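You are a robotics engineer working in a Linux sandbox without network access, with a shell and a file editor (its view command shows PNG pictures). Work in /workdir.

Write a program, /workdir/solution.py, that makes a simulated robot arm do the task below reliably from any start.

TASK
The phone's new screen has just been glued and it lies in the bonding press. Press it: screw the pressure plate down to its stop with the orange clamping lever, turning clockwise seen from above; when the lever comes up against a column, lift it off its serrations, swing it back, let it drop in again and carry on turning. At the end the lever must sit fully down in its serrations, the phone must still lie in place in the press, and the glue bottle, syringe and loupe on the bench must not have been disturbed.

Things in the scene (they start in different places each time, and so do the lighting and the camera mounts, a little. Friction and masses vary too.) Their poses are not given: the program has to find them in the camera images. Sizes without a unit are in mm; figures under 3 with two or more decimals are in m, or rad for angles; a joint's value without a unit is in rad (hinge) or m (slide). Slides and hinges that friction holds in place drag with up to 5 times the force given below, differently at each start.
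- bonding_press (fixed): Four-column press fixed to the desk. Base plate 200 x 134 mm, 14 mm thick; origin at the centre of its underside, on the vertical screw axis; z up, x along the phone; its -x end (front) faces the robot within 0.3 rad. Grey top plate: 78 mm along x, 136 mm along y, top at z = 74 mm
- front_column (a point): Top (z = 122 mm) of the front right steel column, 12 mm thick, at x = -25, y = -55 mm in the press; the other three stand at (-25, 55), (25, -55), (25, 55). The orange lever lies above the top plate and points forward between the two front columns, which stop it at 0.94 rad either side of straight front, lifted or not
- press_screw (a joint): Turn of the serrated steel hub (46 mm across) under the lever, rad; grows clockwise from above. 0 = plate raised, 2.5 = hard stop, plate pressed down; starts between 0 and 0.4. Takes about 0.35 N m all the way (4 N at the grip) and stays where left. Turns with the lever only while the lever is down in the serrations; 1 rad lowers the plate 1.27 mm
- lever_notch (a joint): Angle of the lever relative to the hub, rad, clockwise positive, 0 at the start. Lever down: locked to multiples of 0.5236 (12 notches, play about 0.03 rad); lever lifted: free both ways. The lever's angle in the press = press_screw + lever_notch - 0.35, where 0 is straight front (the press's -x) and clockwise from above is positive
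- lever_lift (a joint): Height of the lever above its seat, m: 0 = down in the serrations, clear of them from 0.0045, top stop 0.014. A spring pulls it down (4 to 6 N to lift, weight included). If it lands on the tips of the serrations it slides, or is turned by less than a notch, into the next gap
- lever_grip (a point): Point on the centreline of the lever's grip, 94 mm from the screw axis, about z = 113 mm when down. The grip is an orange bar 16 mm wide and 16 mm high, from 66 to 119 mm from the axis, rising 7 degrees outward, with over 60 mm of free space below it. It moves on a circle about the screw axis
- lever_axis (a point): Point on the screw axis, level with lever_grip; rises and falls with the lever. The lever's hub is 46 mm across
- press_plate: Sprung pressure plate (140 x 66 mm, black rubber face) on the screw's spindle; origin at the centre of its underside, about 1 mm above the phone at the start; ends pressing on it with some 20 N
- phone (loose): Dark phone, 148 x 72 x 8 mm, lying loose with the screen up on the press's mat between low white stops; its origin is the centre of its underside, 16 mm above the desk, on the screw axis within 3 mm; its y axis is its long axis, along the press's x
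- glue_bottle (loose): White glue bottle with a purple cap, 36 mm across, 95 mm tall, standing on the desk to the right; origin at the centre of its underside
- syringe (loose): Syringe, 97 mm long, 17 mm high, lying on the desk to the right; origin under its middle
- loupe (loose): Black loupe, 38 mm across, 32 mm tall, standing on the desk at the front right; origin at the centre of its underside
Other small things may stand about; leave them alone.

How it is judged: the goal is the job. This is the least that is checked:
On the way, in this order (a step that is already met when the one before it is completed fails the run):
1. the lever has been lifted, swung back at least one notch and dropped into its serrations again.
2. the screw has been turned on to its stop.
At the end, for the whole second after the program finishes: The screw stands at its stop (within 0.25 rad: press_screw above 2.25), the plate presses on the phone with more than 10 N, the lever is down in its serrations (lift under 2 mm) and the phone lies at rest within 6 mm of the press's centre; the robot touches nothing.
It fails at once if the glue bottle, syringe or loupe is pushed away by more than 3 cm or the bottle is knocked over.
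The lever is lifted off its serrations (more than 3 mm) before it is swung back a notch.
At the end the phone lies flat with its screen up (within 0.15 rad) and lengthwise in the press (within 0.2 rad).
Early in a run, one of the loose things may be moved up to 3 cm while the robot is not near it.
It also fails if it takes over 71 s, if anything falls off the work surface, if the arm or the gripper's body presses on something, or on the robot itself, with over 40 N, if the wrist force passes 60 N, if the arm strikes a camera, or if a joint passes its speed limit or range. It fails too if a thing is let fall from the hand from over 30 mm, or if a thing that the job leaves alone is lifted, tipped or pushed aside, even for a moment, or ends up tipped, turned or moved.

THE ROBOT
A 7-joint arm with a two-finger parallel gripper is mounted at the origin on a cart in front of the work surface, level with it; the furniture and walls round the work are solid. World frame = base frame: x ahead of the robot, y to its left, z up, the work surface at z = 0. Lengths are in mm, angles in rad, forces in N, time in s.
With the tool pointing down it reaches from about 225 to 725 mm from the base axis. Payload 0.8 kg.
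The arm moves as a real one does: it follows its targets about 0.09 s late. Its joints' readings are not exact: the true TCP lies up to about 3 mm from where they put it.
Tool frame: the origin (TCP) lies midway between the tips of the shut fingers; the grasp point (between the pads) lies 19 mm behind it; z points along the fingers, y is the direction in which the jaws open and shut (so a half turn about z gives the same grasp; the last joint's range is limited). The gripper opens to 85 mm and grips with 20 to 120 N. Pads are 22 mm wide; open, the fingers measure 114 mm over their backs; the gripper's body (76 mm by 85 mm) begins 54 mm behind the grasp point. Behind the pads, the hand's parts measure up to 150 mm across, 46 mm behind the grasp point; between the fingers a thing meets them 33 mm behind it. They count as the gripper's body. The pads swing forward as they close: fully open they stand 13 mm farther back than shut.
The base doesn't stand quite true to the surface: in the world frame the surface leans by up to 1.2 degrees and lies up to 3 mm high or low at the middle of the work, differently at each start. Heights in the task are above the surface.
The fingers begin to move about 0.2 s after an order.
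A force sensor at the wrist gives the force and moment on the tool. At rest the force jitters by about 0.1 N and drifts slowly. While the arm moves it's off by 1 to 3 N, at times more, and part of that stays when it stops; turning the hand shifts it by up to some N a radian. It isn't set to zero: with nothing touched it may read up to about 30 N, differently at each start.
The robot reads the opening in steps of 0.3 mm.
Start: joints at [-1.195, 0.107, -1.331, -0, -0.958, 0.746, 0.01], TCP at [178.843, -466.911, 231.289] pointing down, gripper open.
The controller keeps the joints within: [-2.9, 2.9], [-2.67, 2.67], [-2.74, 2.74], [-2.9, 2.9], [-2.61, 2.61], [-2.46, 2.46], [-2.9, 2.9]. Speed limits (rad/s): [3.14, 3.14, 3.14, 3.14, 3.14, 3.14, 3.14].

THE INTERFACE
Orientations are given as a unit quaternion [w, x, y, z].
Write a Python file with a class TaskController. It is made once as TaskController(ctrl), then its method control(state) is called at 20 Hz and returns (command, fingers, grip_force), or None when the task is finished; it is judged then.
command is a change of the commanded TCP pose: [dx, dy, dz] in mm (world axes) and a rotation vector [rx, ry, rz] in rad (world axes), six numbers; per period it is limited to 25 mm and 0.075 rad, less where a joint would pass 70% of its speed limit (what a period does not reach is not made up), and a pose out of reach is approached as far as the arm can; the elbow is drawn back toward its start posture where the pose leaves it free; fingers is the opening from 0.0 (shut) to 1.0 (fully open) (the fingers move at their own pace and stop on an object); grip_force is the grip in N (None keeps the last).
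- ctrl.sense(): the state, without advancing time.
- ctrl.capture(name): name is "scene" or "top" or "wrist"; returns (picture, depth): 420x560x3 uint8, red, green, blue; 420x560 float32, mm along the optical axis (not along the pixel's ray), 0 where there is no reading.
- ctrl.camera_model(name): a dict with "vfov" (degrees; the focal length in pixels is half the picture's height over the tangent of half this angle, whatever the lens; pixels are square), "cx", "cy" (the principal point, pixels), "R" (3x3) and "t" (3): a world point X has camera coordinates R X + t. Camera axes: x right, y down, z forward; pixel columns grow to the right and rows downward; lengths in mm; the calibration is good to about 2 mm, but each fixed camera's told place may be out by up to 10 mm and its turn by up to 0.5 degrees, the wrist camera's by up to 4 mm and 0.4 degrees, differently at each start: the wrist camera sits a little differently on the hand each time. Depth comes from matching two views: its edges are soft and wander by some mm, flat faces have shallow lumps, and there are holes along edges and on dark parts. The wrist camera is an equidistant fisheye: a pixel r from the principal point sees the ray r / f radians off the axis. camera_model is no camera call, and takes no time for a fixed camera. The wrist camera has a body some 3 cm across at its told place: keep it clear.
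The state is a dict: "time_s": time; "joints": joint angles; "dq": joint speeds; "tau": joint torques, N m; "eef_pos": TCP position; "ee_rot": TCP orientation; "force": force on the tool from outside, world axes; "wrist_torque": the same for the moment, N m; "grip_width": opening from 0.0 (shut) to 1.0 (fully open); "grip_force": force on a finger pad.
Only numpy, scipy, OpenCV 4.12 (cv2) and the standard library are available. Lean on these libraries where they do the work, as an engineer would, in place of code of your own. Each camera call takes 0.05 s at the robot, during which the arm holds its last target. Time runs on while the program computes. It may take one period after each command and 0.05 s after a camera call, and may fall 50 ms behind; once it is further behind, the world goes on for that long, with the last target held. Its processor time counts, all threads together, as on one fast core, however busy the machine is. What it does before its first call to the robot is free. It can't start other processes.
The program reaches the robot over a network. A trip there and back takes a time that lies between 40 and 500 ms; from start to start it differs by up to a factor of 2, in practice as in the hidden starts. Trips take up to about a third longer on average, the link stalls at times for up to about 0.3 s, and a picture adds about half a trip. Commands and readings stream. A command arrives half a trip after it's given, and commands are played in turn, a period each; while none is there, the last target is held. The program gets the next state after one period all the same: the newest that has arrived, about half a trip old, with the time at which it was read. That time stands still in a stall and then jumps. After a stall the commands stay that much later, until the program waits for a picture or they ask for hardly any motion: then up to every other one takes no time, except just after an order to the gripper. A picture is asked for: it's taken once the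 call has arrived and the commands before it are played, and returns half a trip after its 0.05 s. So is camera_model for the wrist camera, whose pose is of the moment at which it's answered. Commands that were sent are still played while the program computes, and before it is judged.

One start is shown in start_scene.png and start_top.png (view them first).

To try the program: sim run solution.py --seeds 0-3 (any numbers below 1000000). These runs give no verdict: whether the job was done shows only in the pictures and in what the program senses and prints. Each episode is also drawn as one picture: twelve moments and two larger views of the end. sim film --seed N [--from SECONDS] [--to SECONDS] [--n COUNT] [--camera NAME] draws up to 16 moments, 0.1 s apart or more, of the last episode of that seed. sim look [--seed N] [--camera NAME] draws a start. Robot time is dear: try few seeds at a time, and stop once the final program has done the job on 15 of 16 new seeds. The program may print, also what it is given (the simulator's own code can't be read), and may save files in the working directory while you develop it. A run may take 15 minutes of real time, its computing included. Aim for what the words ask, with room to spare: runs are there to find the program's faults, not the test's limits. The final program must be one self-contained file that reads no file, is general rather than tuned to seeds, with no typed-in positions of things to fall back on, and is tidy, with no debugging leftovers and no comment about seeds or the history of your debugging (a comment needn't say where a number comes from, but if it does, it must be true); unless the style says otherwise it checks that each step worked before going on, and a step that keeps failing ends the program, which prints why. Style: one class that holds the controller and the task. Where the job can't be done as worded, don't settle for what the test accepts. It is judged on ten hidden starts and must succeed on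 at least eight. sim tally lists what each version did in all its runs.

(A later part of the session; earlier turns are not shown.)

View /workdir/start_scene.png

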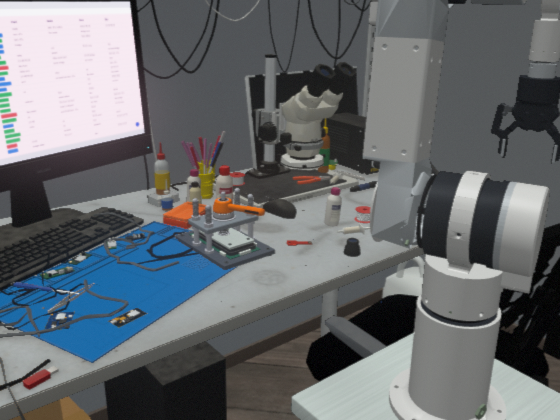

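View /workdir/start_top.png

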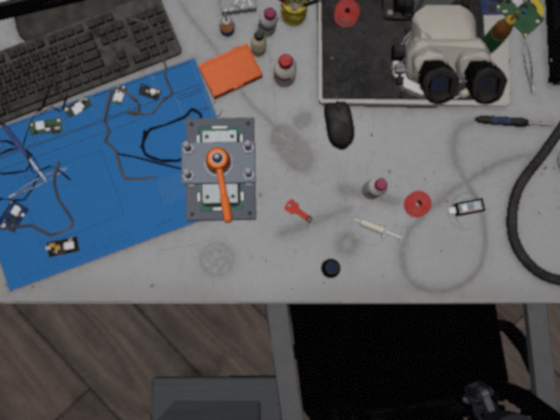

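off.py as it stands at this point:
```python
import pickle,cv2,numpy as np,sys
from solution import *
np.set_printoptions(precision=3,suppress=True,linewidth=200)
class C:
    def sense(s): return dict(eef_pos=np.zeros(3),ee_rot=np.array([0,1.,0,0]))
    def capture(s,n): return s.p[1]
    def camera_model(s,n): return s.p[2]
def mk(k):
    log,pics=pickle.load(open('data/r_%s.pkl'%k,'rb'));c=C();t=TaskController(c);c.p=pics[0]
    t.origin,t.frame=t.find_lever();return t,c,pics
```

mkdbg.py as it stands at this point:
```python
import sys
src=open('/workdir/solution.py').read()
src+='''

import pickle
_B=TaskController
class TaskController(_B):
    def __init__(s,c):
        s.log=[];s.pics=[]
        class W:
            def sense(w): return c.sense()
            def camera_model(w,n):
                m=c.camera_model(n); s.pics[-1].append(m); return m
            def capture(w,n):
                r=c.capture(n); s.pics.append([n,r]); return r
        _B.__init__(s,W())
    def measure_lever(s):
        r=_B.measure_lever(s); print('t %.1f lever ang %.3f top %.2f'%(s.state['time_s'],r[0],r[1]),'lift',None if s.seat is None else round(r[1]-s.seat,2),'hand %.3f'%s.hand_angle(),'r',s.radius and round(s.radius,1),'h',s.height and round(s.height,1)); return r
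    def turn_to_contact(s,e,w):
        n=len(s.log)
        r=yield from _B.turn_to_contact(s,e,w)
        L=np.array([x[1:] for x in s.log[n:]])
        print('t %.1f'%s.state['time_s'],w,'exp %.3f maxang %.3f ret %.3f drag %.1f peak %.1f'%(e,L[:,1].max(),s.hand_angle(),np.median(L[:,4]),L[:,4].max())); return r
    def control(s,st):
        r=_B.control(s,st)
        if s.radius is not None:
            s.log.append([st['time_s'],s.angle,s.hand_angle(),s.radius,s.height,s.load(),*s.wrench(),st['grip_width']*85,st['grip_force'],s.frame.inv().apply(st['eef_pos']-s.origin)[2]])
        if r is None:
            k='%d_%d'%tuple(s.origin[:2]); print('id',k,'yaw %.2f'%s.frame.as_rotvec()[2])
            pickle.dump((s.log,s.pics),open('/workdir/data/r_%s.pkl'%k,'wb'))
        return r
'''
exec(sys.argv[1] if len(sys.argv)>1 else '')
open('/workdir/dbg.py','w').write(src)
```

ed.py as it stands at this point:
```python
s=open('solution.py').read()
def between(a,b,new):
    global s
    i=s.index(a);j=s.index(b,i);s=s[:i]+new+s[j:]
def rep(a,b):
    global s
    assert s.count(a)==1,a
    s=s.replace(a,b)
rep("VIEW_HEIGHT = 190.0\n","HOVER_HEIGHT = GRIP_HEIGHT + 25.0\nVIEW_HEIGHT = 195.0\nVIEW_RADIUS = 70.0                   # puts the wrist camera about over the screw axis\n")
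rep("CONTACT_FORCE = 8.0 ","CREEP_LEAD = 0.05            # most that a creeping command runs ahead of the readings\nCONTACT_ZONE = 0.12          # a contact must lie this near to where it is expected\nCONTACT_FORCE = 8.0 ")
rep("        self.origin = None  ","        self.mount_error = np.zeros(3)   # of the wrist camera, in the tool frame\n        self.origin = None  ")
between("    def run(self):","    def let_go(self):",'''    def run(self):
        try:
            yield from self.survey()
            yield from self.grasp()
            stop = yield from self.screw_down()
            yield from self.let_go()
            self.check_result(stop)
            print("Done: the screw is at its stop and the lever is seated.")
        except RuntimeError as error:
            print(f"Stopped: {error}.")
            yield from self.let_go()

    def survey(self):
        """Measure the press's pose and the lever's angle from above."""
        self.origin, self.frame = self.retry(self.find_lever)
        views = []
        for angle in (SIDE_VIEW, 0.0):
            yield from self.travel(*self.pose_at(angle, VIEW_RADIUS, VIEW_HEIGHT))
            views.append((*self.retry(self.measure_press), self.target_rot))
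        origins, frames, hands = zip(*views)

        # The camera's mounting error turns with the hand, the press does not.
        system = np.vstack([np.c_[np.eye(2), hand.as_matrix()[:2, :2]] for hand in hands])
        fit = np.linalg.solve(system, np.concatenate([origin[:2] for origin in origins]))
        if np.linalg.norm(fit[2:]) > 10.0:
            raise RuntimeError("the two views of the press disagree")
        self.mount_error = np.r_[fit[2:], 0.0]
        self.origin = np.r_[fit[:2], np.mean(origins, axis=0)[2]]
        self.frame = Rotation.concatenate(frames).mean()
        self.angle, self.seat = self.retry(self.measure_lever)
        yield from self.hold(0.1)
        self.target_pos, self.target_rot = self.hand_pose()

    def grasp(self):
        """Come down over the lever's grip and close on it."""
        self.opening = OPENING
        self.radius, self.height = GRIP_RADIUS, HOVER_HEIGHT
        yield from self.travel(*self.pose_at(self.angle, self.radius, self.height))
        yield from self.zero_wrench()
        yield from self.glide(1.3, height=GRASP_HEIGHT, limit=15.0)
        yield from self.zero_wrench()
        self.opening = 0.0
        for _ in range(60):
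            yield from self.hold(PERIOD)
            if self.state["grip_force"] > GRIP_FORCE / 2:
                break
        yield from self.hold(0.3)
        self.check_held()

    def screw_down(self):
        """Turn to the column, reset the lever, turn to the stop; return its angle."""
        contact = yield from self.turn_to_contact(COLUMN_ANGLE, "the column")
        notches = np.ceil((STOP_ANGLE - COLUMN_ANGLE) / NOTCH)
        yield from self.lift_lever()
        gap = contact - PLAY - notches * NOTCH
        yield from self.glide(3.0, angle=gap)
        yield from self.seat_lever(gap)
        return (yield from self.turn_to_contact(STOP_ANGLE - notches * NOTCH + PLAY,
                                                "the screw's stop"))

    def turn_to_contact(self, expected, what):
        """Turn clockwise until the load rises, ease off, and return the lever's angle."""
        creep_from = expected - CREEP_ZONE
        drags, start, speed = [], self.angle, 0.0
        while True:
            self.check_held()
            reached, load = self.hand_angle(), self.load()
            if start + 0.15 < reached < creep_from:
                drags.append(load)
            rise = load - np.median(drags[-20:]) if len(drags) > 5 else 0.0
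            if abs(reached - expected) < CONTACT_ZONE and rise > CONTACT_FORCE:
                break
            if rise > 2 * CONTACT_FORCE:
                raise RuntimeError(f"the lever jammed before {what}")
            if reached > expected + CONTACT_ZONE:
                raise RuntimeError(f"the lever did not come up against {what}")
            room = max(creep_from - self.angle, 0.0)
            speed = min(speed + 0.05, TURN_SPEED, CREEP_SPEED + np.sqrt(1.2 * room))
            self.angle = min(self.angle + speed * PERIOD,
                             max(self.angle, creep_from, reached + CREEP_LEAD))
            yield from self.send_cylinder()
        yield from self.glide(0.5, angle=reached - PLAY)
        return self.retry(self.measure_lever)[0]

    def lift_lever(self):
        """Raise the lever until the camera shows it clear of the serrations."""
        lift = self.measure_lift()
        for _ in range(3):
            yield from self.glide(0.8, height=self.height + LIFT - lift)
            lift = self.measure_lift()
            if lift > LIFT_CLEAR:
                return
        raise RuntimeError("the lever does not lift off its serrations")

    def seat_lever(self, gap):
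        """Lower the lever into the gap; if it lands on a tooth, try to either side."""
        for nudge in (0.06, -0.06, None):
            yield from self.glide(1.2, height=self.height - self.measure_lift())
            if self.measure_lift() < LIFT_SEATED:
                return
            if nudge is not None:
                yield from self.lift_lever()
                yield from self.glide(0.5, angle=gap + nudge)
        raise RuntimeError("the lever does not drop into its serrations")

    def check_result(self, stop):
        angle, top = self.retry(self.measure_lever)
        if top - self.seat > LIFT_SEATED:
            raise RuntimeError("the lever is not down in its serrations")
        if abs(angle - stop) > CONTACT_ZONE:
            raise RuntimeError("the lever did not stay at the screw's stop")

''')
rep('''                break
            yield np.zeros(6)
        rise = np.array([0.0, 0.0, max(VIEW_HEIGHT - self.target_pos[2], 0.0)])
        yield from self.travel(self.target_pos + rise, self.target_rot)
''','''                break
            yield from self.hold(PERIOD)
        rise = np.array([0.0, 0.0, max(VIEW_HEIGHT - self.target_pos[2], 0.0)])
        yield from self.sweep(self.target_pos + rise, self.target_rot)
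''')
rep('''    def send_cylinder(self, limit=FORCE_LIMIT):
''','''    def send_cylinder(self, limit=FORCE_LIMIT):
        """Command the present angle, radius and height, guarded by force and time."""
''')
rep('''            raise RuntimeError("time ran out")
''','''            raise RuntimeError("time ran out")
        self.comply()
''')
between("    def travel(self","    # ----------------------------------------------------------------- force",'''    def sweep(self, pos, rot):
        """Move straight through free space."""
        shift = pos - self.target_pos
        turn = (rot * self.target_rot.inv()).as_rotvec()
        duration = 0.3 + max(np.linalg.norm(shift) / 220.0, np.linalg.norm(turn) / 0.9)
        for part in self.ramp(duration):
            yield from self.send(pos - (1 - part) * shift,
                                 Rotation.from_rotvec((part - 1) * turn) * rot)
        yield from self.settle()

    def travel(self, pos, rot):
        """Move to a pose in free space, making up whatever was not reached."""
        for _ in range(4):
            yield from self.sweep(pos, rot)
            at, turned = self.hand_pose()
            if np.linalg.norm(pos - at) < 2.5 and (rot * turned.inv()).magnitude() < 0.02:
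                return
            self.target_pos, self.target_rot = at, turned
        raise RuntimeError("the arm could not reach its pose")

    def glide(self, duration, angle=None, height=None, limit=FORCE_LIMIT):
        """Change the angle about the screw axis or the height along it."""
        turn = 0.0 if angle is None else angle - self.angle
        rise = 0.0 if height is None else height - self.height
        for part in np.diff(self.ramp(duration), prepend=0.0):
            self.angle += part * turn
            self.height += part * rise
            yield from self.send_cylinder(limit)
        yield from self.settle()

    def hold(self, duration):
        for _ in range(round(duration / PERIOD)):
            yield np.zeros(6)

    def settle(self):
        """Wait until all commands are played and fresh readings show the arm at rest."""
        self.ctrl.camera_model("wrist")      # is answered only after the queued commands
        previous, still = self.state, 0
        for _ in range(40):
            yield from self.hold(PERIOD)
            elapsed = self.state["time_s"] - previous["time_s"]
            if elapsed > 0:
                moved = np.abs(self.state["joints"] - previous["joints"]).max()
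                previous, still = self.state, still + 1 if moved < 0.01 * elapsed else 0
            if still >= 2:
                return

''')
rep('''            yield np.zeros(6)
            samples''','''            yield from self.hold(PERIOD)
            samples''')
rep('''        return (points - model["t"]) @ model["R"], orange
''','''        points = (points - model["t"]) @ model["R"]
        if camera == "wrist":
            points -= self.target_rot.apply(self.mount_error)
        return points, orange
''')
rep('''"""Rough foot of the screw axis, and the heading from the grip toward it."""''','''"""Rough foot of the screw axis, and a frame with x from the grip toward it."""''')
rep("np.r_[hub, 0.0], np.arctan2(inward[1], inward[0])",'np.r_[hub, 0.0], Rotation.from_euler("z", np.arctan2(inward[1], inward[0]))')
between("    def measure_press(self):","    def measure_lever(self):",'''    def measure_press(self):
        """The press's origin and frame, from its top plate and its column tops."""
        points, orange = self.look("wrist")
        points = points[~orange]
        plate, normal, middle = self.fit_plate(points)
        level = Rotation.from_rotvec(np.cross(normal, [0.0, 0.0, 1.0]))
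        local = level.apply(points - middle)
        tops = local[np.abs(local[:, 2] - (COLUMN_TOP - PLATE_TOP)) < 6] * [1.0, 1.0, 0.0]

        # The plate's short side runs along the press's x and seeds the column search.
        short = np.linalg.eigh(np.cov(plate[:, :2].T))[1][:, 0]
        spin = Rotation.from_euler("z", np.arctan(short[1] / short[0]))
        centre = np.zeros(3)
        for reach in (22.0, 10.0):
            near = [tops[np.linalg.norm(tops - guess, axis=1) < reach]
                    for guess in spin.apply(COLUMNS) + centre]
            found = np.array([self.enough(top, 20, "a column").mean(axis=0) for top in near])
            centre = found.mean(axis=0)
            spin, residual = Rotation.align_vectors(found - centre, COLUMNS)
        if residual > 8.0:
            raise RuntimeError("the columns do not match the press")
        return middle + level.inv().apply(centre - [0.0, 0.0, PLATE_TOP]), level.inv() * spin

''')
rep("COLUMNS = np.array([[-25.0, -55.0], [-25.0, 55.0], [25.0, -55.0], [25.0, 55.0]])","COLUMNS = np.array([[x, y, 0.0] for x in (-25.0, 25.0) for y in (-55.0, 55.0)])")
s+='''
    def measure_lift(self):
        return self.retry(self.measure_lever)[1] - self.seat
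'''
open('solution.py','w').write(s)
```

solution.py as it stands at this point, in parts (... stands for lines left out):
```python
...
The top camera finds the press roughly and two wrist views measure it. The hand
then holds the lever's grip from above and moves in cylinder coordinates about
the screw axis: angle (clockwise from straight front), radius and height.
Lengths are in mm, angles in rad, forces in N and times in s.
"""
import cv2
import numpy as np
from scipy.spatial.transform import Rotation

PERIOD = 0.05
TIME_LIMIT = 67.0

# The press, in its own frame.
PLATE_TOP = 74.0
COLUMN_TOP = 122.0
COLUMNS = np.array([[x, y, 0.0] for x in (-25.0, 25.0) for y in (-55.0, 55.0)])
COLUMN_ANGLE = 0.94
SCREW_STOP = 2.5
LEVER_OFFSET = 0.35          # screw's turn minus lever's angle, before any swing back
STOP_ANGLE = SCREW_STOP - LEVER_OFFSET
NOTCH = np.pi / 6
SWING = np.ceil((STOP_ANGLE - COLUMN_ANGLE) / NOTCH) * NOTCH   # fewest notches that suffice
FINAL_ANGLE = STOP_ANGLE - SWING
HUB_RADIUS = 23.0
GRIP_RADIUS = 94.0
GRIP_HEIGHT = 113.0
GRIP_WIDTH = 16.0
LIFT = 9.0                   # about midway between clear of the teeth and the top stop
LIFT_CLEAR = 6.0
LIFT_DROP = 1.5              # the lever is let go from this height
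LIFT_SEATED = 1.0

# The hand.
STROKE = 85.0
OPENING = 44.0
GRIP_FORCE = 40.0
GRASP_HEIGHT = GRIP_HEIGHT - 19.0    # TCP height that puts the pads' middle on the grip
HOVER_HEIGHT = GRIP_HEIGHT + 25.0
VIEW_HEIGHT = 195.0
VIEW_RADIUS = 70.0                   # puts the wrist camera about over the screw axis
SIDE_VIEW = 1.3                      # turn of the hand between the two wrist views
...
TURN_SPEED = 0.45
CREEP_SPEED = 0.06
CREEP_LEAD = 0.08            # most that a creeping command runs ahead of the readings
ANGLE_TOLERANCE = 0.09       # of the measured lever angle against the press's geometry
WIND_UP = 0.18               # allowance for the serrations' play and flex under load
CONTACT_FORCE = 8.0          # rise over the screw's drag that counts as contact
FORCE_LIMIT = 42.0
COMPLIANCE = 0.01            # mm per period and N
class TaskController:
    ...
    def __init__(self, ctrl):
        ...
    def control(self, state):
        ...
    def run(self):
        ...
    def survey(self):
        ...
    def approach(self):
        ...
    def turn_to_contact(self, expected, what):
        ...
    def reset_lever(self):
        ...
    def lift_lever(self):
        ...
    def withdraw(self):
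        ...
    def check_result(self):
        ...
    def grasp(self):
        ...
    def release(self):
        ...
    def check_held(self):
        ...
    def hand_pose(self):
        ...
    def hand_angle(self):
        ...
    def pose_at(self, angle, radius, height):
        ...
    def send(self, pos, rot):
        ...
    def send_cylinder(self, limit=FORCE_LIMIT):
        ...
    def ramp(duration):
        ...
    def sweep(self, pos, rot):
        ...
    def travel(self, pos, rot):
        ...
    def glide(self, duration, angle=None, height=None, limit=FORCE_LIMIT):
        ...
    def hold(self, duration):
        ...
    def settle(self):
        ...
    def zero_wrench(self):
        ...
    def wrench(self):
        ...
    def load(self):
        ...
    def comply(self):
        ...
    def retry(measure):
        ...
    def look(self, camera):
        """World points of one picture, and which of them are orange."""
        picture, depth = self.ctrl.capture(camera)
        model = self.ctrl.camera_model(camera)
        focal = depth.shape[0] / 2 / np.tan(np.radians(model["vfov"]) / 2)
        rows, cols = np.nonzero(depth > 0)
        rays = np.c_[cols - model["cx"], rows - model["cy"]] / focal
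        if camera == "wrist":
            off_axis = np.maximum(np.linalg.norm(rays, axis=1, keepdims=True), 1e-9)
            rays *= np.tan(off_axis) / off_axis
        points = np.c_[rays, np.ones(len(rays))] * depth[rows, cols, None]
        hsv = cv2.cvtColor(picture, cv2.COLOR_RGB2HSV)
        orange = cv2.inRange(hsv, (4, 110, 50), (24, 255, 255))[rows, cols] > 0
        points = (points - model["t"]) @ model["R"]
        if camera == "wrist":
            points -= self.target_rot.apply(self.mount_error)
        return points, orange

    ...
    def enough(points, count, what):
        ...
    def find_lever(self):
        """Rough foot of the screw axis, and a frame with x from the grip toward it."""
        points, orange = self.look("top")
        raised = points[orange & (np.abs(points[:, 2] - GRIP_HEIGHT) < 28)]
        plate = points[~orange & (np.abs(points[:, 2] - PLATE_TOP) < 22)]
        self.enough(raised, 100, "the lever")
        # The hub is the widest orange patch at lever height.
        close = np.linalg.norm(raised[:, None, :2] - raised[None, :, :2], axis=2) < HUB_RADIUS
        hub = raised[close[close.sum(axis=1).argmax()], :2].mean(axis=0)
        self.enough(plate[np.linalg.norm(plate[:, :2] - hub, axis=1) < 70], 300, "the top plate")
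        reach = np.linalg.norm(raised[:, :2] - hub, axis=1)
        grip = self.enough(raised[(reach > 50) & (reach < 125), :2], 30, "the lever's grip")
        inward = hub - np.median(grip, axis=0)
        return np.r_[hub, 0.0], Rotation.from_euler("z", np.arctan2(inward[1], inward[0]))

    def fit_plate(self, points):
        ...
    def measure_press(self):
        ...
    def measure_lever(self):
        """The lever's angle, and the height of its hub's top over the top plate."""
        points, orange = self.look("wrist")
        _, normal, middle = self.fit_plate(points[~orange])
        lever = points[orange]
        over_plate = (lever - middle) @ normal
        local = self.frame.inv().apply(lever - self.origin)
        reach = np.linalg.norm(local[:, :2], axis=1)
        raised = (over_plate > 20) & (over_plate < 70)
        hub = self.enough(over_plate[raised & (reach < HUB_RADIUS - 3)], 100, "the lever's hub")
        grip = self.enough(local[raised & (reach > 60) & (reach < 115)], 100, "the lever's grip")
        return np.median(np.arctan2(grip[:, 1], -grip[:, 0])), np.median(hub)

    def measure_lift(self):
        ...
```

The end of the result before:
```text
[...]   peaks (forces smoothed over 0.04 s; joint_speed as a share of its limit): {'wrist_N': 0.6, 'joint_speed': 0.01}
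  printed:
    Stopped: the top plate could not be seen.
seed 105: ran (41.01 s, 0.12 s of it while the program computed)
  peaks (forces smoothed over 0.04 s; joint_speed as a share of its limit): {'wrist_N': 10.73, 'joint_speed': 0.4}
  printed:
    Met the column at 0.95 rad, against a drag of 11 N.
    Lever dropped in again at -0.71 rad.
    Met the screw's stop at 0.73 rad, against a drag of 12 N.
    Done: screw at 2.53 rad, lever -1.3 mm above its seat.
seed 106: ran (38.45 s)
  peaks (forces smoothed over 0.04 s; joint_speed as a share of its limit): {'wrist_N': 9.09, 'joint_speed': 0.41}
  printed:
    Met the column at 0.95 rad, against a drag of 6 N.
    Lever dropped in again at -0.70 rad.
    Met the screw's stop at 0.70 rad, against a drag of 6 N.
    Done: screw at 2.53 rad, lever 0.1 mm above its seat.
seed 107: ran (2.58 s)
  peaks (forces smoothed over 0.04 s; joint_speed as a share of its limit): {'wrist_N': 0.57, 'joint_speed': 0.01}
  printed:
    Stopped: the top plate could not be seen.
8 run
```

```bash
cd /workdir; python3 mkdbg.py; sed -i "s/k='%d_%d'%tuple(s.origin\[:2\]); print('id',k,'yaw %.2f'%s.frame.as_rotvec()\[2\])/k='%d'%abs(s.pics[0][2]['t'][0]*100); print('id',k)/" mkdbg.py; python3 mkdbg.py; sim run dbg.py --seeds 103-105 | grep -v drawn;  sim run dbg.py --seeds 107 | grep -v drawn
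```

```text
seed 103: ran (2.36 s)
  peaks (forces smoothed over 0.04 s; joint_speed as a share of its limit): {'wrist_N': 0.16, 'joint_speed': 0.0}
  printed:
    Stopped: the top plate could not be seen.
    id 13174
seed 104: ran (2.53 s, 0.05 s of it while the program computed)
  peaks (forces smoothed over 0.04 s; joint_speed as a share of its limit): {'wrist_N': 0.6, 'joint_speed': 0.01}
  printed:
    Stopped: the top plate could not be seen.
    id 11497
seed 105: ran (40.86 s, 0.12 s of it while the program computed)
  peaks (forces smoothed over 0.04 s; joint_speed as a share of its limit): {'wrist_N': 10.53, 'joint_speed': 0.4}
  printed:
    t 7.3 lever ang -0.106 top 39.81 lift None hand 0.053 r None h None
    Met the column at 0.95 rad, against a drag of 11 N.
    t 17.8 the column exp 0.940 maxang 0.950 ret 0.887 drag 11.1 peak 21.7
    t 17.8 lever ang 0.880 top 39.78 lift -0.02 hand 0.887 r 94.0 h 94.5
    t 17.8 lever ang 0.880 top 39.78 lift -0.02 hand 0.887 r 94.0 h 94.5
    t 19.9 lever ang 0.877 top 48.24 lift 8.44 hand 0.883 r 93.9 h 103.6
    t 23.9 lever ang -0.694 top 47.97 lift 8.17 hand -0.687 r 93.5 h 103.6
    t 26.4 lever ang -0.715 top 39.91 lift 0.1 hand -0.672 r 93.5 h 96.9
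    Lever dropped in again at -0.71 rad.
    Met the screw's stop at 0.73 rad, against a drag of 12 N.
    t 37.2 the screw's stop exp 0.579 maxang 0.732 ret 0.624 drag 11.9 peak 21.3
    t 39.2 lever ang 0.609 top 38.66 lift -1.14 hand 0.605 r 93.5 h 93.2
    Done: screw at 2.53 rad, lever -1.1 mm above its seat.
    id 8873
3 run
seed 107: ran (2.58 s)
  peaks (forces smoothed over 0.04 s; joint_speed as a share of its limit): {'wrist_N': 0.57, 'joint_speed': 0.01}
  printed:
    Stopped: the top plate could not be seen.
    id 12460
1 run
```

```bash
cd /workdir; python3 - <<'E'
from off import *
ims=[]
for k in ('13174','11497','12460'):
    log,pics=pickle.load(open('data/r_%s.pkl'%k,'rb'));c=C();t=TaskController(c);c.p=pics[0]
    P,o=t.look('top');im,dp=c.p[1];r,cc=np.nonzero(dp>0);m=o&(abs(P[:,2]-113)<28)
    v=im[...,::-1].copy();v[r[m],cc[m]]=(0,255,0);ims.append(np.vstack([im[...,::-1],v]))
    R=P[m];cl=np.linalg.norm(R[:,None,:2]-R[None,:,:2],axis=2)<23;hub=R[cl[cl.sum(1).argmax()],:2].mean(0)
    print(len(R),hub,((np.linalg.norm(P[:,:2]-hub,axis=1)<70)&~o&(abs(P[:,2]-74)<22)).sum())
log,pics=pickle.load(open('data/r_8873.pkl','rb'))
cv2.imwrite('pics/a.png',np.vstack([np.hstack(ims),np.hstack([pics[i][1][0][...,::-1] for i in (3,-2,-1)])]))
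E
```

View /workdir/pics/a.png

```text
813 [ 871.606 -542.455] 216
923 [ 859.804 -555.866] 207
737 [ 867.848 -571.636] 283
```

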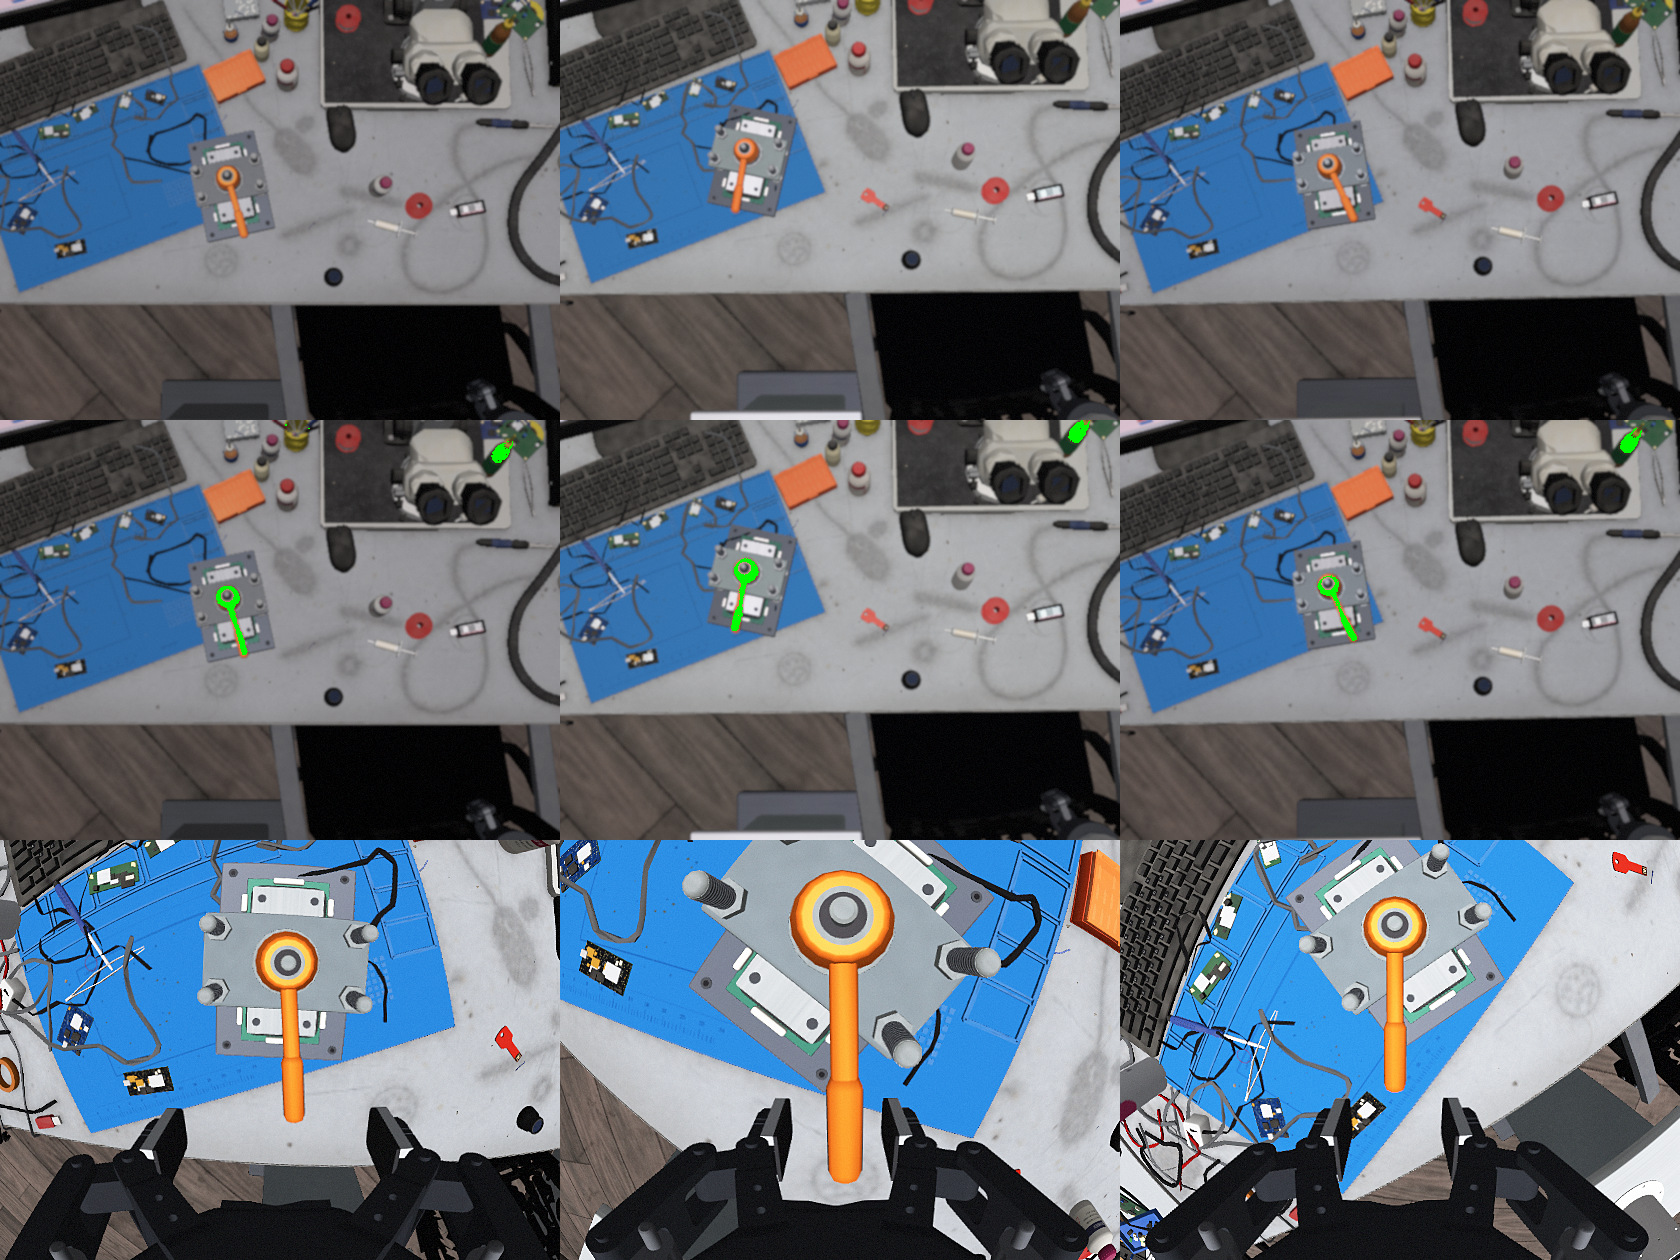

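```bash
cd /workdir; cat > ed4.py <<'E'
exec(open('ed.py').read().split('rep("VIEW_HEIGHT')[0])
rep("(24, 255, 255)","(32, 255, 255)")
rep("from scipy.spatial.transform","from scipy.spatial import KDTree\nfrom scipy.spatial.transform")
rep("# The hand.\n","# The arm and its hand.\nARM_REACH = 725.0\n")
between("        raised = points[orange &","        inward =",'''        workable = np.linalg.norm(points[:, :2], axis=1) < ARM_REACH + GRIP_RADIUS
        raised = points[workable & orange & (np.abs(points[:, 2] - GRIP_HEIGHT) < 28), :2]
        plate = points[~orange & (np.abs(points[:, 2] - PLATE_TOP) < 22), :2]
        lever_tree = KDTree(self.enough(raised, 100, "the lever"))
        plate_tree = KDTree(self.enough(plate, 300, "the top plate"))

        # The hub is a wide orange patch at lever height with the top plate all round it.
        score = (lever_tree.query_ball_point(raised, HUB_RADIUS, return_length=True)
                 * plate_tree.query_ball_point(raised, 60.0, return_length=True))
        hub = raised[score.argmax()]
        for _ in range(3):
            hub = raised[lever_tree.query_ball_point(hub, HUB_RADIUS + 3)].mean(axis=0)
        self.enough(plate_tree.query_ball_point(hub, 70.0), 300, "the top plate")
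        reach = np.linalg.norm(raised - hub, axis=1)
        grip = self.enough(raised[(reach > 50) & (reach < 125)], 30, "the lever's grip")
''')
between("        lever = points[orange]","        return np.median(np.arctan2",'''        over_plate = (points - middle) @ normal
        raised = (over_plate > 20) & (over_plate < 70)
        over_plate, orange = over_plate[raised], orange[raised]
        local = self.frame.inv().apply(points[raised] - self.origin)
        reach = np.linalg.norm(local[:, :2], axis=1)
        rim = (reach > HUB_RADIUS - 9) & (reach < HUB_RADIUS - 5)
        hub = self.enough(over_plate[rim], 100, "the lever's hub")
        grip = self.enough(local[orange & (reach > 60) & (reach < 115)], 100, "the lever's grip")
''')
open('solution.py','w').write(s)
E
python3 ed4.py; python3 - <<'E'
from off import *
import glob,time
for f in sorted(glob.glob('data/p0*')):
    d=pickle.load(open(f,'rb'));c=C();t=TaskController(c);c.p=['top',*d['top']];o,fr=t.find_lever();print(f,o,fr.as_rotvec()[2])
for f in sorted(glob.glob('data/r_*')):
    t0=time.time();t,c,pics=mk(f[7:-4]);print(f,t.origin,'%.2f'%t.frame.as_rotvec()[2])
    if len(pics)<6 or pics[1][0]=='top':continue
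    V=[]
    def hand(p): return Rotation.from_matrix(p[2]['R'].T@np.array([[0,-.954,-.3],[1,0,0],[0,-.3,.954]]).T)
    for p in pics[1:3]:
        c.p=p;V.append((*t.measure_press(),hand(p)))
    O,F,H=zip(*V)
    fit=np.linalg.solve(np.vstack([np.c_[np.eye(2),h.as_matrix()[:2,:2]] for h in H]),np.concatenate([o[:2] for o in O]))
    t.mount_error=np.r_[fit[2:],0];t.origin=np.r_[fit[:2],O[1][2]];t.frame=F[1];out=[]
    for p in pics[3:]:
        c.p=p;t.target_rot=hand(p);out.append(t.measure_lever())
    out=np.array(out);print('   ',fit,out[0,1],out[1:,1]-out[0,1])
E
```

```text
data/p0_0_877.pkl [578.299 -62.175   0.   ] 0.08666526474439848
data/p0_1_875.pkl [598.722 105.992   0.   ] 0.3675729478927822
data/p0_2_874.pkl [611.163 -45.764   0.   ] -0.20124164076837245
data/p0_3_876.pkl [595.588 -38.057   0.   ] -0.008051025164400533
data/r_11497.pkl [606.765  44.181   0.   ] -0.18
data/r_12460.pkl [605.331 -11.167   0.   ] 0.42
data/r_13174.pkl [592.506 -38.737   0.   ] 0.31
data/r_585_-50.pkl [578.299 -62.175   0.   ] 0.09
    [585.498 -50.66    0.712  -0.101] 39.888976012136915 [0.189 0.131 8.045 8.937 0.135 0.108]
data/r_592_-38.pkl [595.588 -38.057   0.   ] -0.01
data/r_594_-37.pkl [595.588 -38.057   0.   ] -0.01
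    [594.874 -37.74   -2.384   1.659] 40.15366176609881 [-0.043  0.003  8.381  8.162  0.016 -0.004]
data/r_606_98.pkl [598.722 105.992   0.   ] 0.37
    [606.904  98.755  -1.412  -2.318] 40.00157687746012 [0.011 0.028 8.236 7.658 0.021 0.026]
data/r_607_98.pkl [598.722 105.992   0.   ] 0.37
Traceback (most recent call last):
  File "<stdin>", line 16, in <module>
  File "/workdir/solution.py", line 429, in measure_lever
    _, normal, middle = self.fit_plate(points[~orange])
                        ~~~~~~~~~~~~~~^^^^^^^^^^^^^^^^^
  File "/workdir/solution.py", line 393, in fit_plate
    self.enough(plate, 1000, "the top plate")
    ~~~~~~~~~~~^^^^^^^^^^^^^^^^^^^^^^^^^^^^^^
  File "/workdir/solution.py", line 364, in enough
    raise RuntimeError(f"{what} could not be seen")
RuntimeError: the top plate could not be seen
```

```bash
cd /workdir; rm data/r_607_98.pkl data/r_592_-38.pkl; python3 - <<'E'
from off import *
import glob,time
for f in sorted(glob.glob('data/r_*')):
    t,c,pics=mk(f[7:-4]);print(f,t.origin,'%.2f'%t.frame.as_rotvec()[2])
    if len(pics)<6 or pics[1][0]=='top':continue
    V=[]
    def hand(p): return Rotation.from_matrix(p[2]['R'].T@np.array([[0,-.954,-.3],[1,0,0],[0,-.3,.954]]).T)
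    for p in pics[1:3]:
        c.p=p;V.append((*t.measure_press(),hand(p)))
    O,F,H=zip(*V)
    fit=np.linalg.solve(np.vstack([np.c_[np.eye(2),h.as_matrix()[:2,:2]] for h in H]),np.concatenate([o[:2] for o in O]))
    t.mount_error=np.r_[fit[2:],0];t.origin=np.r_[fit[:2],O[1][2]];t.frame=F[1];out=[]
    for p in pics[3:]:
        c.p=p;t.target_rot=hand(p);out.append(t.measure_lever())
    out=np.array(out);print('   ',fit,out[0,1],out[1:,1]-out[0,1])
E
sim run solution.py --seeds 200-207 | grep -v drawn
```

```text
data/r_11497.pkl [606.765  44.181   0.   ] -0.18
data/r_12460.pkl [605.331 -11.167   0.   ] 0.42
data/r_13174.pkl [592.506 -38.737   0.   ] 0.31
data/r_585_-50.pkl [578.299 -62.175   0.   ] 0.09
    [585.498 -50.66    0.712  -0.101] 39.888976012136915 [0.189 0.131 8.045 8.937 0.135 0.108]
data/r_594_-37.pkl [595.588 -38.057   0.   ] -0.01
    [594.874 -37.74   -2.384   1.659] 40.15366176609881 [-0.043  0.003  8.381  8.162  0.016 -0.004]
data/r_606_98.pkl [598.722 105.992   0.   ] 0.37
    [606.904  98.755  -1.412  -2.318] 40.00157687746012 [0.011 0.028 8.236 7.658 0.021 0.026]
data/r_613_-43.pkl [611.163 -45.764   0.   ] -0.20
    [613.093 -43.673  -1.571   0.267] 39.71387116176099 [0.15  0.178 8.034 9.729 0.142 0.09 ]
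data/r_8873.pkl [616.004 114.579   0.   ] 0.06
    [613.708 107.289   1.595   3.387] 40.015342289901994 [-0.052 -0.07   8.399  8.041 -0.033 -0.169]
seed 200: ran (39.04 s)
  peaks (forces smoothed over 0.04 s; joint_speed as a share of its limit): {'wrist_N': 11.7, 'joint_speed': 0.4}
  printed:
    Met the column at 0.96 rad, against a drag of 3 N.
    Lever dropped in again at -0.71 rad.
    Met the screw's stop at 0.73 rad, against a drag of 2 N.
    Done: screw at 2.54 rad, lever 0.0 mm above its seat.
seed 201: ran (39.02 s)
  peaks (forces smoothed over 0.04 s; joint_speed as a share of its limit): {'wrist_N': 10.2, 'joint_speed': 0.4}
  printed:
    Met the column at 0.93 rad, against a drag of 12 N.
    Lever dropped in again at -0.70 rad.
    Met the screw's stop at 0.71 rad, against a drag of 12 N.
    Done: screw at 2.54 rad, lever 0.1 mm above its seat.
seed 202: ran (39.75 s)
  peaks (forces smoothed over 0.04 s; joint_speed as a share of its limit): {'wrist_N': 9.3, 'joint_speed': 0.41}
  printed:
    Met the column at 0.94 rad, against a drag of 7 N.
    Lever dropped in again at -0.69 rad.
    Met the screw's stop at 0.70 rad, against a drag of 7 N.
    Done: screw at 2.54 rad, lever -0.1 mm above its seat.
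seed 203: ran (38.45 s)
  peaks (forces smoothed over 0.04 s; joint_speed as a share of its limit): {'wrist_N': 8.9, 'joint_speed': 0.4}
  printed:
    Met the column at 0.95 rad, against a drag of 5 N.
    Lever dropped in again at -0.70 rad.
    Met the screw's stop at 0.69 rad, against a drag of 6 N.
    Done: screw at 2.50 rad, lever 0.1 mm above its seat.
seed 204: ran (39.95 s, 0.05 s of it while the program computed)
  peaks (forces smoothed over 0.04 s; joint_speed as a share of its limit): {'wrist_N': 10.48, 'joint_speed': 0.39}
  printed:
    Met the column at 0.95 rad, against a drag of 11 N.
    Lever dropped in again at -0.71 rad.
    Met the screw's stop at 0.73 rad, against a drag of 10 N.
    Done: screw at 2.54 rad, lever 0.0 mm above its seat.
seed 205: ran (39.14 s)
  peaks (forces smoothed over 0.04 s; joint_speed as a share of its limit): {'wrist_N': 10.12, 'joint_speed': 0.4}
  printed:
    Met the column at 0.94 rad, against a drag of 10 N.
    Lever dropped in again at -0.71 rad.
    Met the screw's stop at 0.72 rad, against a drag of 10 N.
    Done: screw at 2.53 rad, lever 0.1 mm above its seat.
seed 206: ran (41.33 s)
  peaks (forces smoothed over 0.04 s; joint_speed as a share of its limit): {'wrist_N': 11.79, 'joint_speed': 0.4}
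  printed:
    Met the column at 0.95 rad, against a drag of 15 N.
    Lever dropped in again at -0.77 rad.
    Met the screw's stop at 0.73 rad, against a drag of 17 N.
    Done: screw at 2.47 rad, lever -0.1 mm above its seat.
seed 207: ran (38.16 s, 0.05 s of it while the program computed)
  peaks (forces smoothed over 0.04 s; joint_speed as a share of its limit): {'wrist_N': 9.33, 'joint_speed': 0.41}
  printed:
    Met the column at 0.95 rad, against a drag of 11 N.
    Lever dropped in again at -0.73 rad.
    Met the screw's stop at 0.72 rad, against a drag of 11 N.
    Done: screw at 2.52 rad, lever -0.0 mm above its seat.
8 run
```

```bash
cd /workdir; sim run solution.py --seeds 208-215; sim tally; ls -t pics | head -20
```

```text
seed 208: ran (41.14 s, 0.05 s of it while the program computed)
  peaks (forces smoothed over 0.04 s; joint_speed as a share of its limit): {'wrist_N': 10.17, 'joint_speed': 0.41}
  printed:
    Met the column at 0.94 rad, against a drag of 12 N.
    Lever dropped in again at -0.71 rad.
    Met the screw's stop at 0.71 rad, against a drag of 12 N.
    Done: screw at 2.53 rad, lever -0.1 mm above its seat.
seed 209: ran (40.53 s, 0.05 s of it while the program computed)
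  peaks (forces smoothed over 0.04 s; joint_speed as a share of its limit): {'wrist_N': 11.0, 'joint_speed': 0.4}
  printed:
    Met the column at 0.95 rad, against a drag of 9 N.
    Lever dropped in again at -0.71 rad.
    Met the screw's stop at 0.73 rad, against a drag of 9 N.
    Done: screw at 2.54 rad, lever 0.2 mm above its seat.
seed 210: ran (37.03 s)
  peaks (forces smoothed over 0.04 s; joint_speed as a share of its limit): {'wrist_N': 8.58, 'joint_speed': 0.4}
  printed:
    Met the column at 0.96 rad, against a drag of 6 N.
    Lever dropped in again at -0.70 rad.
    Met the screw's stop at 0.73 rad, against a drag of 6 N.
    Done: screw at 2.54 rad, lever 0.1 mm above its seat.
seed 211: ran (37.39 s)
  peaks (forces smoothed over 0.04 s; joint_speed as a share of its limit): {'wrist_N': 8.02, 'joint_speed': 0.41}
  printed:
    Met the column at 0.94 rad, against a drag of 5 N.
    Lever dropped in again at -0.69 rad.
    Met the screw's stop at 0.69 rad, against a drag of 5 N.
    Done: screw at 2.54 rad, lever 0.2 mm above its seat.
seed 212: ran (36.83 s)
  peaks (forces smoothed over 0.04 s; joint_speed as a share of its limit): {'wrist_N': 8.18, 'joint_speed': 0.41}
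  printed:
    Met the column at 0.95 rad, against a drag of 6 N.
    Lever dropped in again at -0.69 rad.
    Met the screw's stop at 0.70 rad, against a drag of 7 N.
    Done: screw at 2.54 rad, lever -0.0 mm above its seat.
seed 213: ran (39.68 s)
  peaks (forces smoothed over 0.04 s; joint_speed as a share of its limit): {'wrist_N': 10.08, 'joint_speed': 0.4}
  printed:
    Met the column at 0.95 rad, against a drag of 11 N.
    Lever dropped in again at -0.72 rad.
    Met the screw's stop at 0.72 rad, against a drag of 11 N.
    Done: screw at 2.53 rad, lever 0.0 mm above its seat.
seed 214: ran (37.38 s)
  peaks (forces smoothed over 0.04 s; joint_speed as a share of its limit): {'wrist_N': 9.33, 'joint_speed': 0.42}
  printed:
    Met the column at 0.94 rad, against a drag of 7 N.
    Lever dropped in again at -0.69 rad.
    Met the screw's stop at 0.70 rad, against a drag of 8 N.
    Done: screw at 2.53 rad, lever -0.1 mm above its seat.
seed 215: ran (38.65 s)
  peaks (forces smoothed over 0.04 s; joint_speed as a share of its limit): {'wrist_N': 10.97, 'joint_speed': 0.41}
  printed:
    Met the column at 0.94 rad, against a drag of 11 N.
    Lever dropped in again at -0.72 rad.
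    Met the screw's stop at 0.72 rad, against a drag of 11 N.
    Done: screw at 2.53 rad, lever 0.0 mm above its seat.
seed 208 drawn, picture: /workdir/pics/film_42_208.png
seed 209 drawn, picture: /workdir/pics/film_42_209.png
seed 210 drawn, picture: /workdir/pics/film_42_210.png
seed 211 drawn, picture: /workdir/pics/film_42_211.png
seed 212 drawn, picture: /workdir/pics/film_42_212.png
seed 213 drawn, picture: /workdir/pics/film_42_213.png
seed 214 drawn, picture: /workdir/pics/film_42_214.png
seed 215 drawn, picture: /workdir/pics/film_42_215.png
8 run
version 1, probe0.py: 4 runs, on seeds 0-3; peak wrist force 1 N, highest fall 0 mm, largest shift of a thing to be left alone 1 mm
version 2, probe1.py: 2 runs, on seeds 1-2; peak wrist force 1 N, highest fall 0 mm, largest shift of a thing to be left alone 1 mm
version 3, dbg.py: 2 runs, on seeds 1-2; peak wrist force 8 N, highest fall 0 mm, largest shift of a thing to be left alone 1 mm
version 4, dbg.py: 2 runs, on seeds 1-2; peak wrist force 15 N, highest fall 0 mm, largest shift of a thing to be left alone 1 mm
version 5, dbg.py: 4 runs, on seeds 0-3; peak wrist force 10 N, highest fall 0 mm, largest shift of a thing to be left alone 1 mm
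version 6, solution.py: 8 runs, on seeds 100-107; peak wrist force 12 N, highest fall 0 mm, largest shift of a thing to be left alone 1 mm
version 7, dbg.py: 4 runs, on seeds 103-105,107; peak wrist force 10 N, highest fall 0 mm, largest shift of a thing to be left alone 1 mm
version 8, solution.py as it stands: 16 runs, on seeds 200-215; peak wrist force 12 N, highest fall 0 mm, largest shift of a thing to be left alone 1 mm
film_42_215.png
film_42_214.png
film_42_213.png
film_42_212.png
film_42_211.png
film_42_210.png
film_42_209.png
film_42_208.png
film_34_207.png
film_34_206.png
film_34_205.png
film_34_204.png
film_34_203.png
film_34_202.png
film_34_201.png
film_34_200.png
a.png
film_26_107.png
film_25_105.png
film_25_104.png
```

```bash
cd /workdir; python3 - <<'E'
import cv2,glob,numpy as np
fs=sorted(glob.glob('pics/film_34_2*')+glob.glob('pics/film_42_2*'))
T=[cv2.resize(cv2.imread(f)[675:,:600],(480,360)) for f in fs]
cv2.imwrite('pics/a.png',np.vstack([np.hstack(T[i:i+4]) for i in range(0,16,4)]))
E
python3 -m pyflakes solution.py 2>&1 | head; awk 'length>100' solution.py
```

View /workdir/pics/a.png

View /workdir/pics/film_34_206.png

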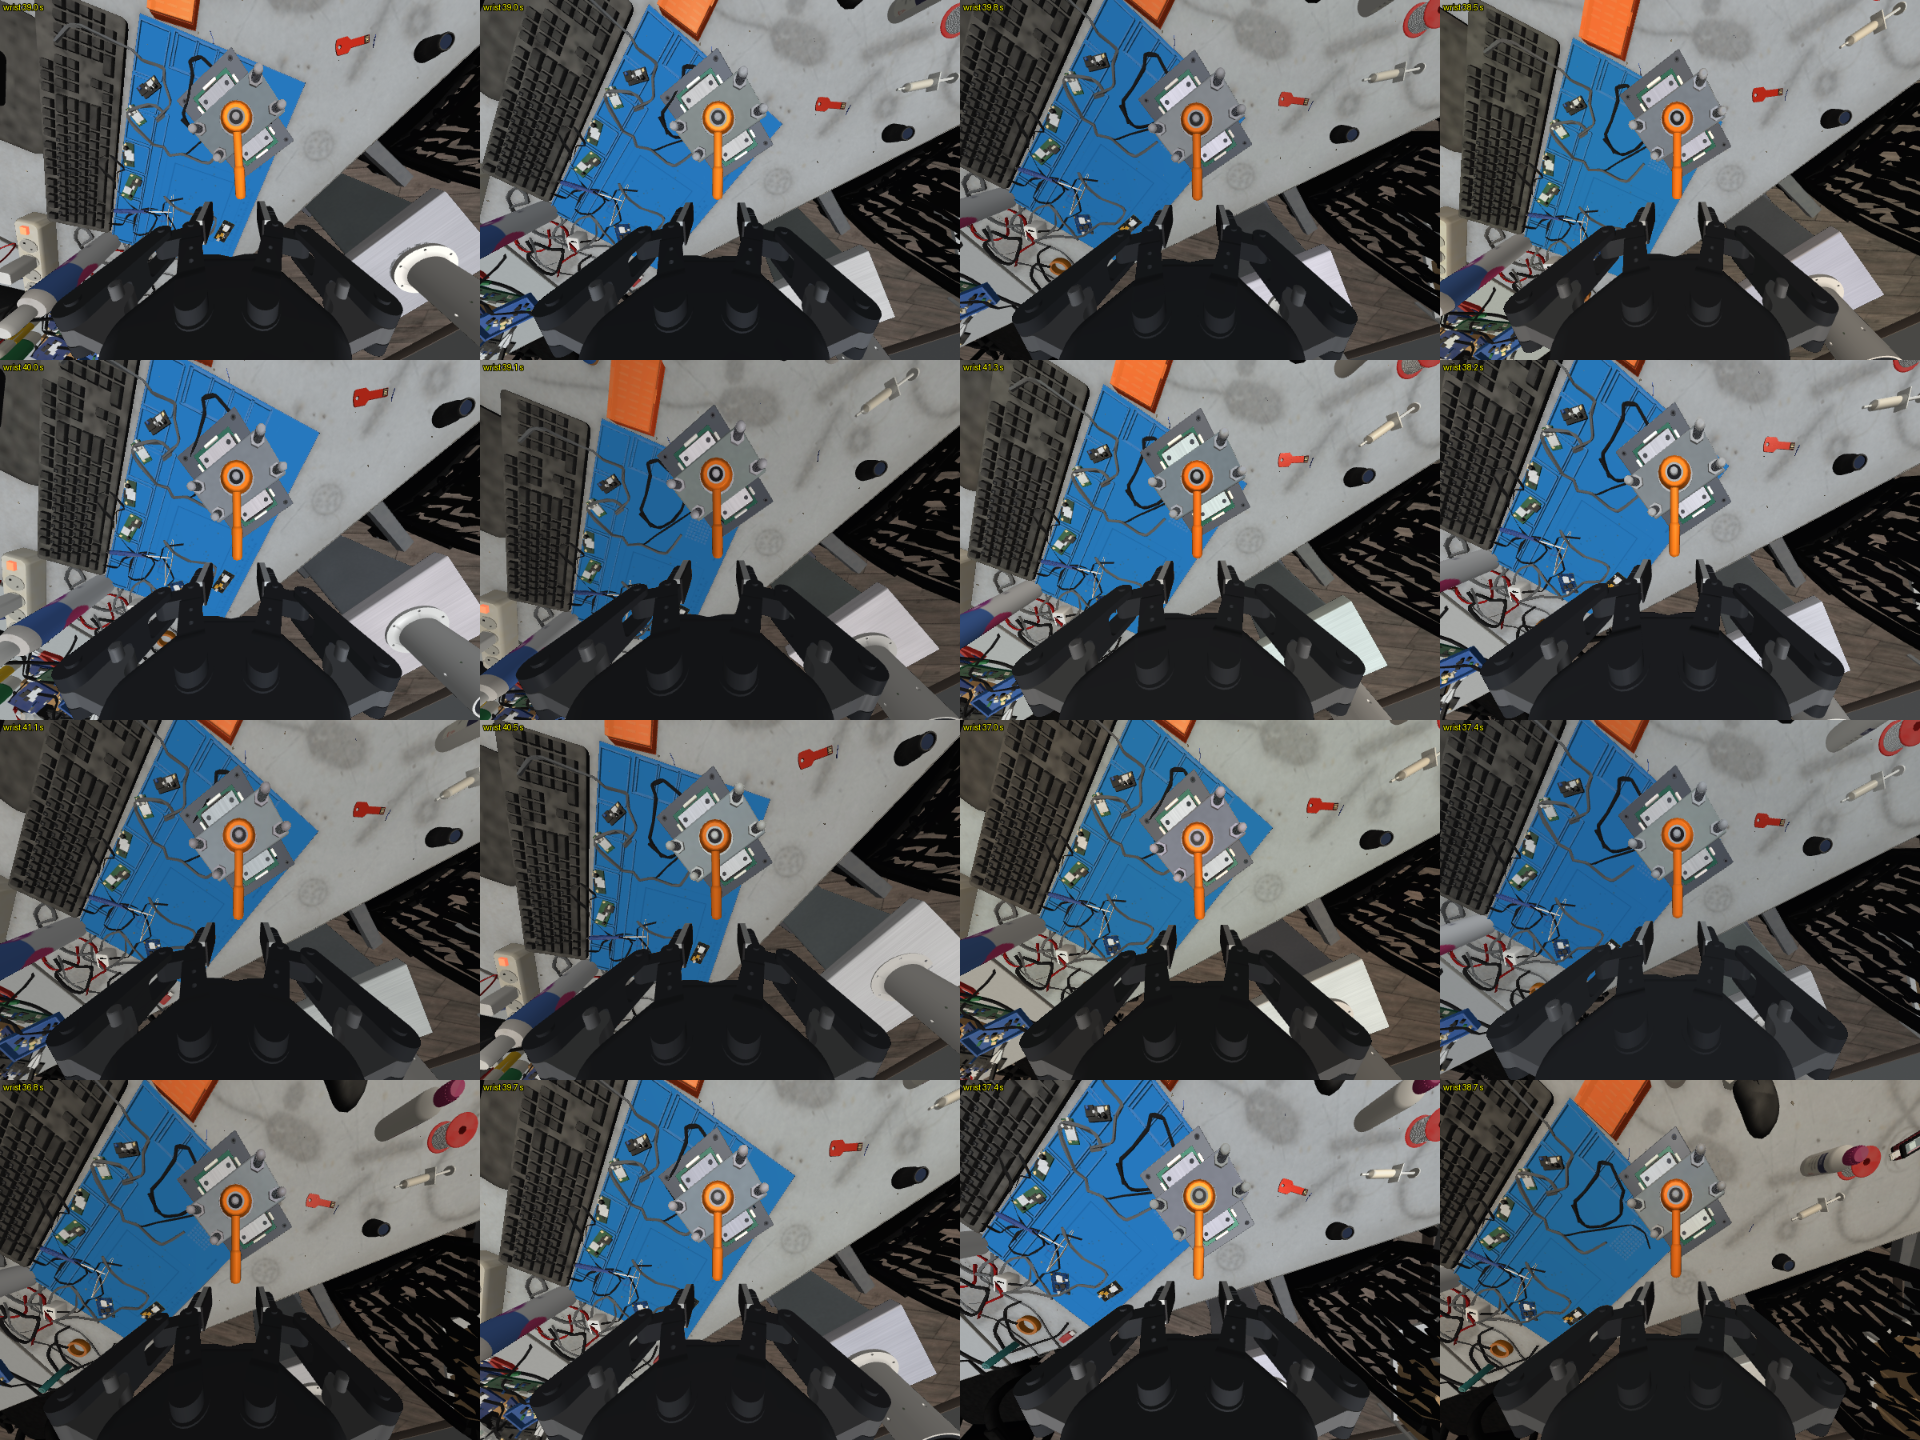

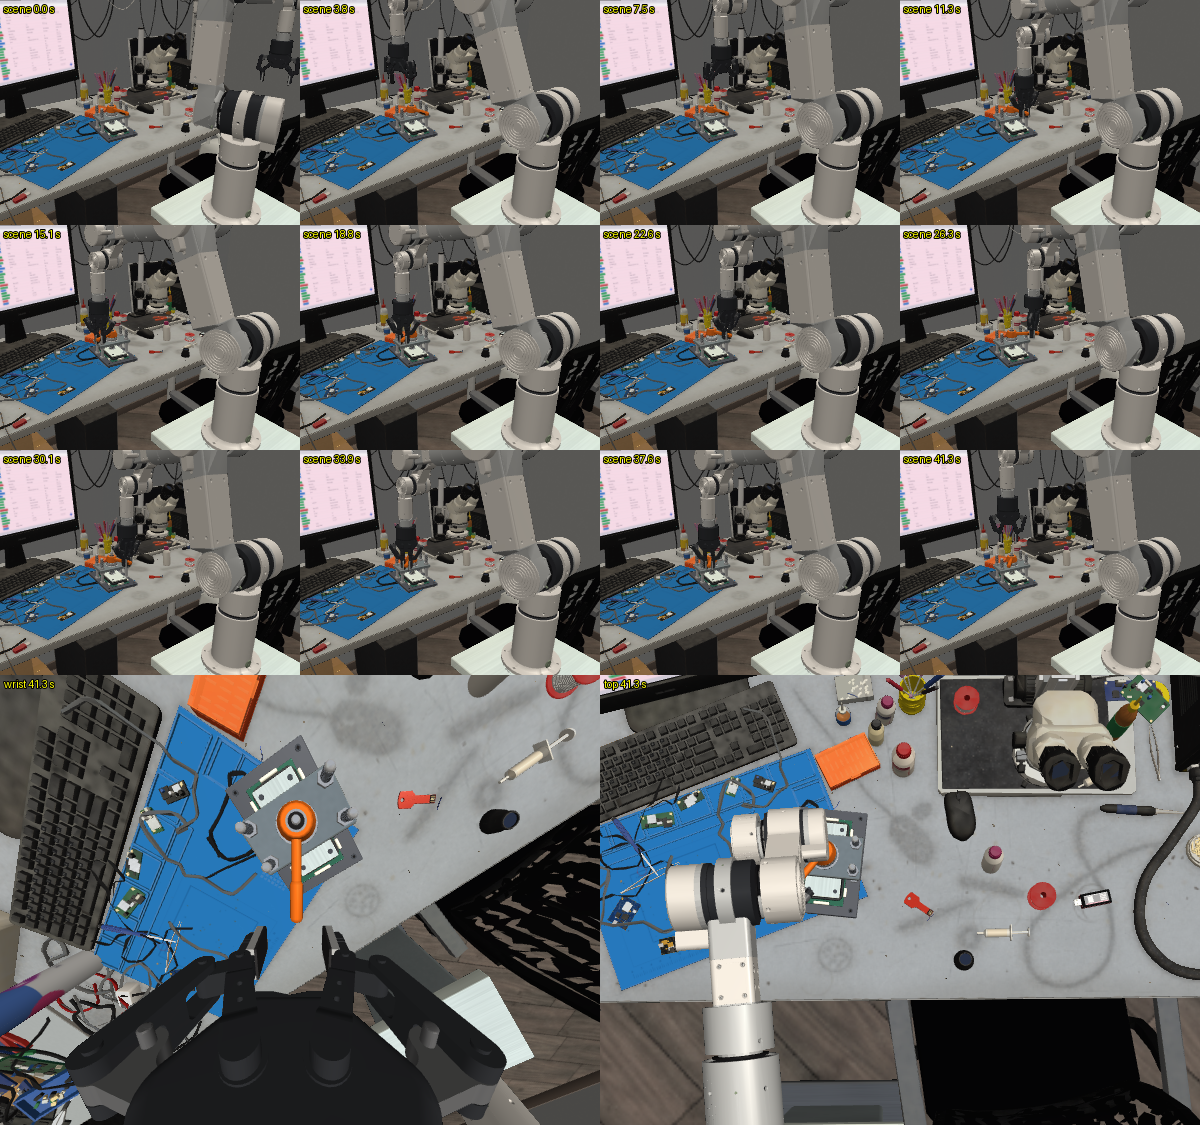

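```bash
cd /workdir; rm -rf data __pycache__ probe?.py v?.py ed*.py dbg.py mkdbg.py lg.py off.py; ls; sim tally | tail -1
```

```text
pics
solution.py
start_scene.png
start_top.png
version 8, solution.py as it stands: 16 runs, on seeds 200-215; peak wrist force 12 N, highest fall 0 mm, largest shift of a thing to be left alone 1 mm
```

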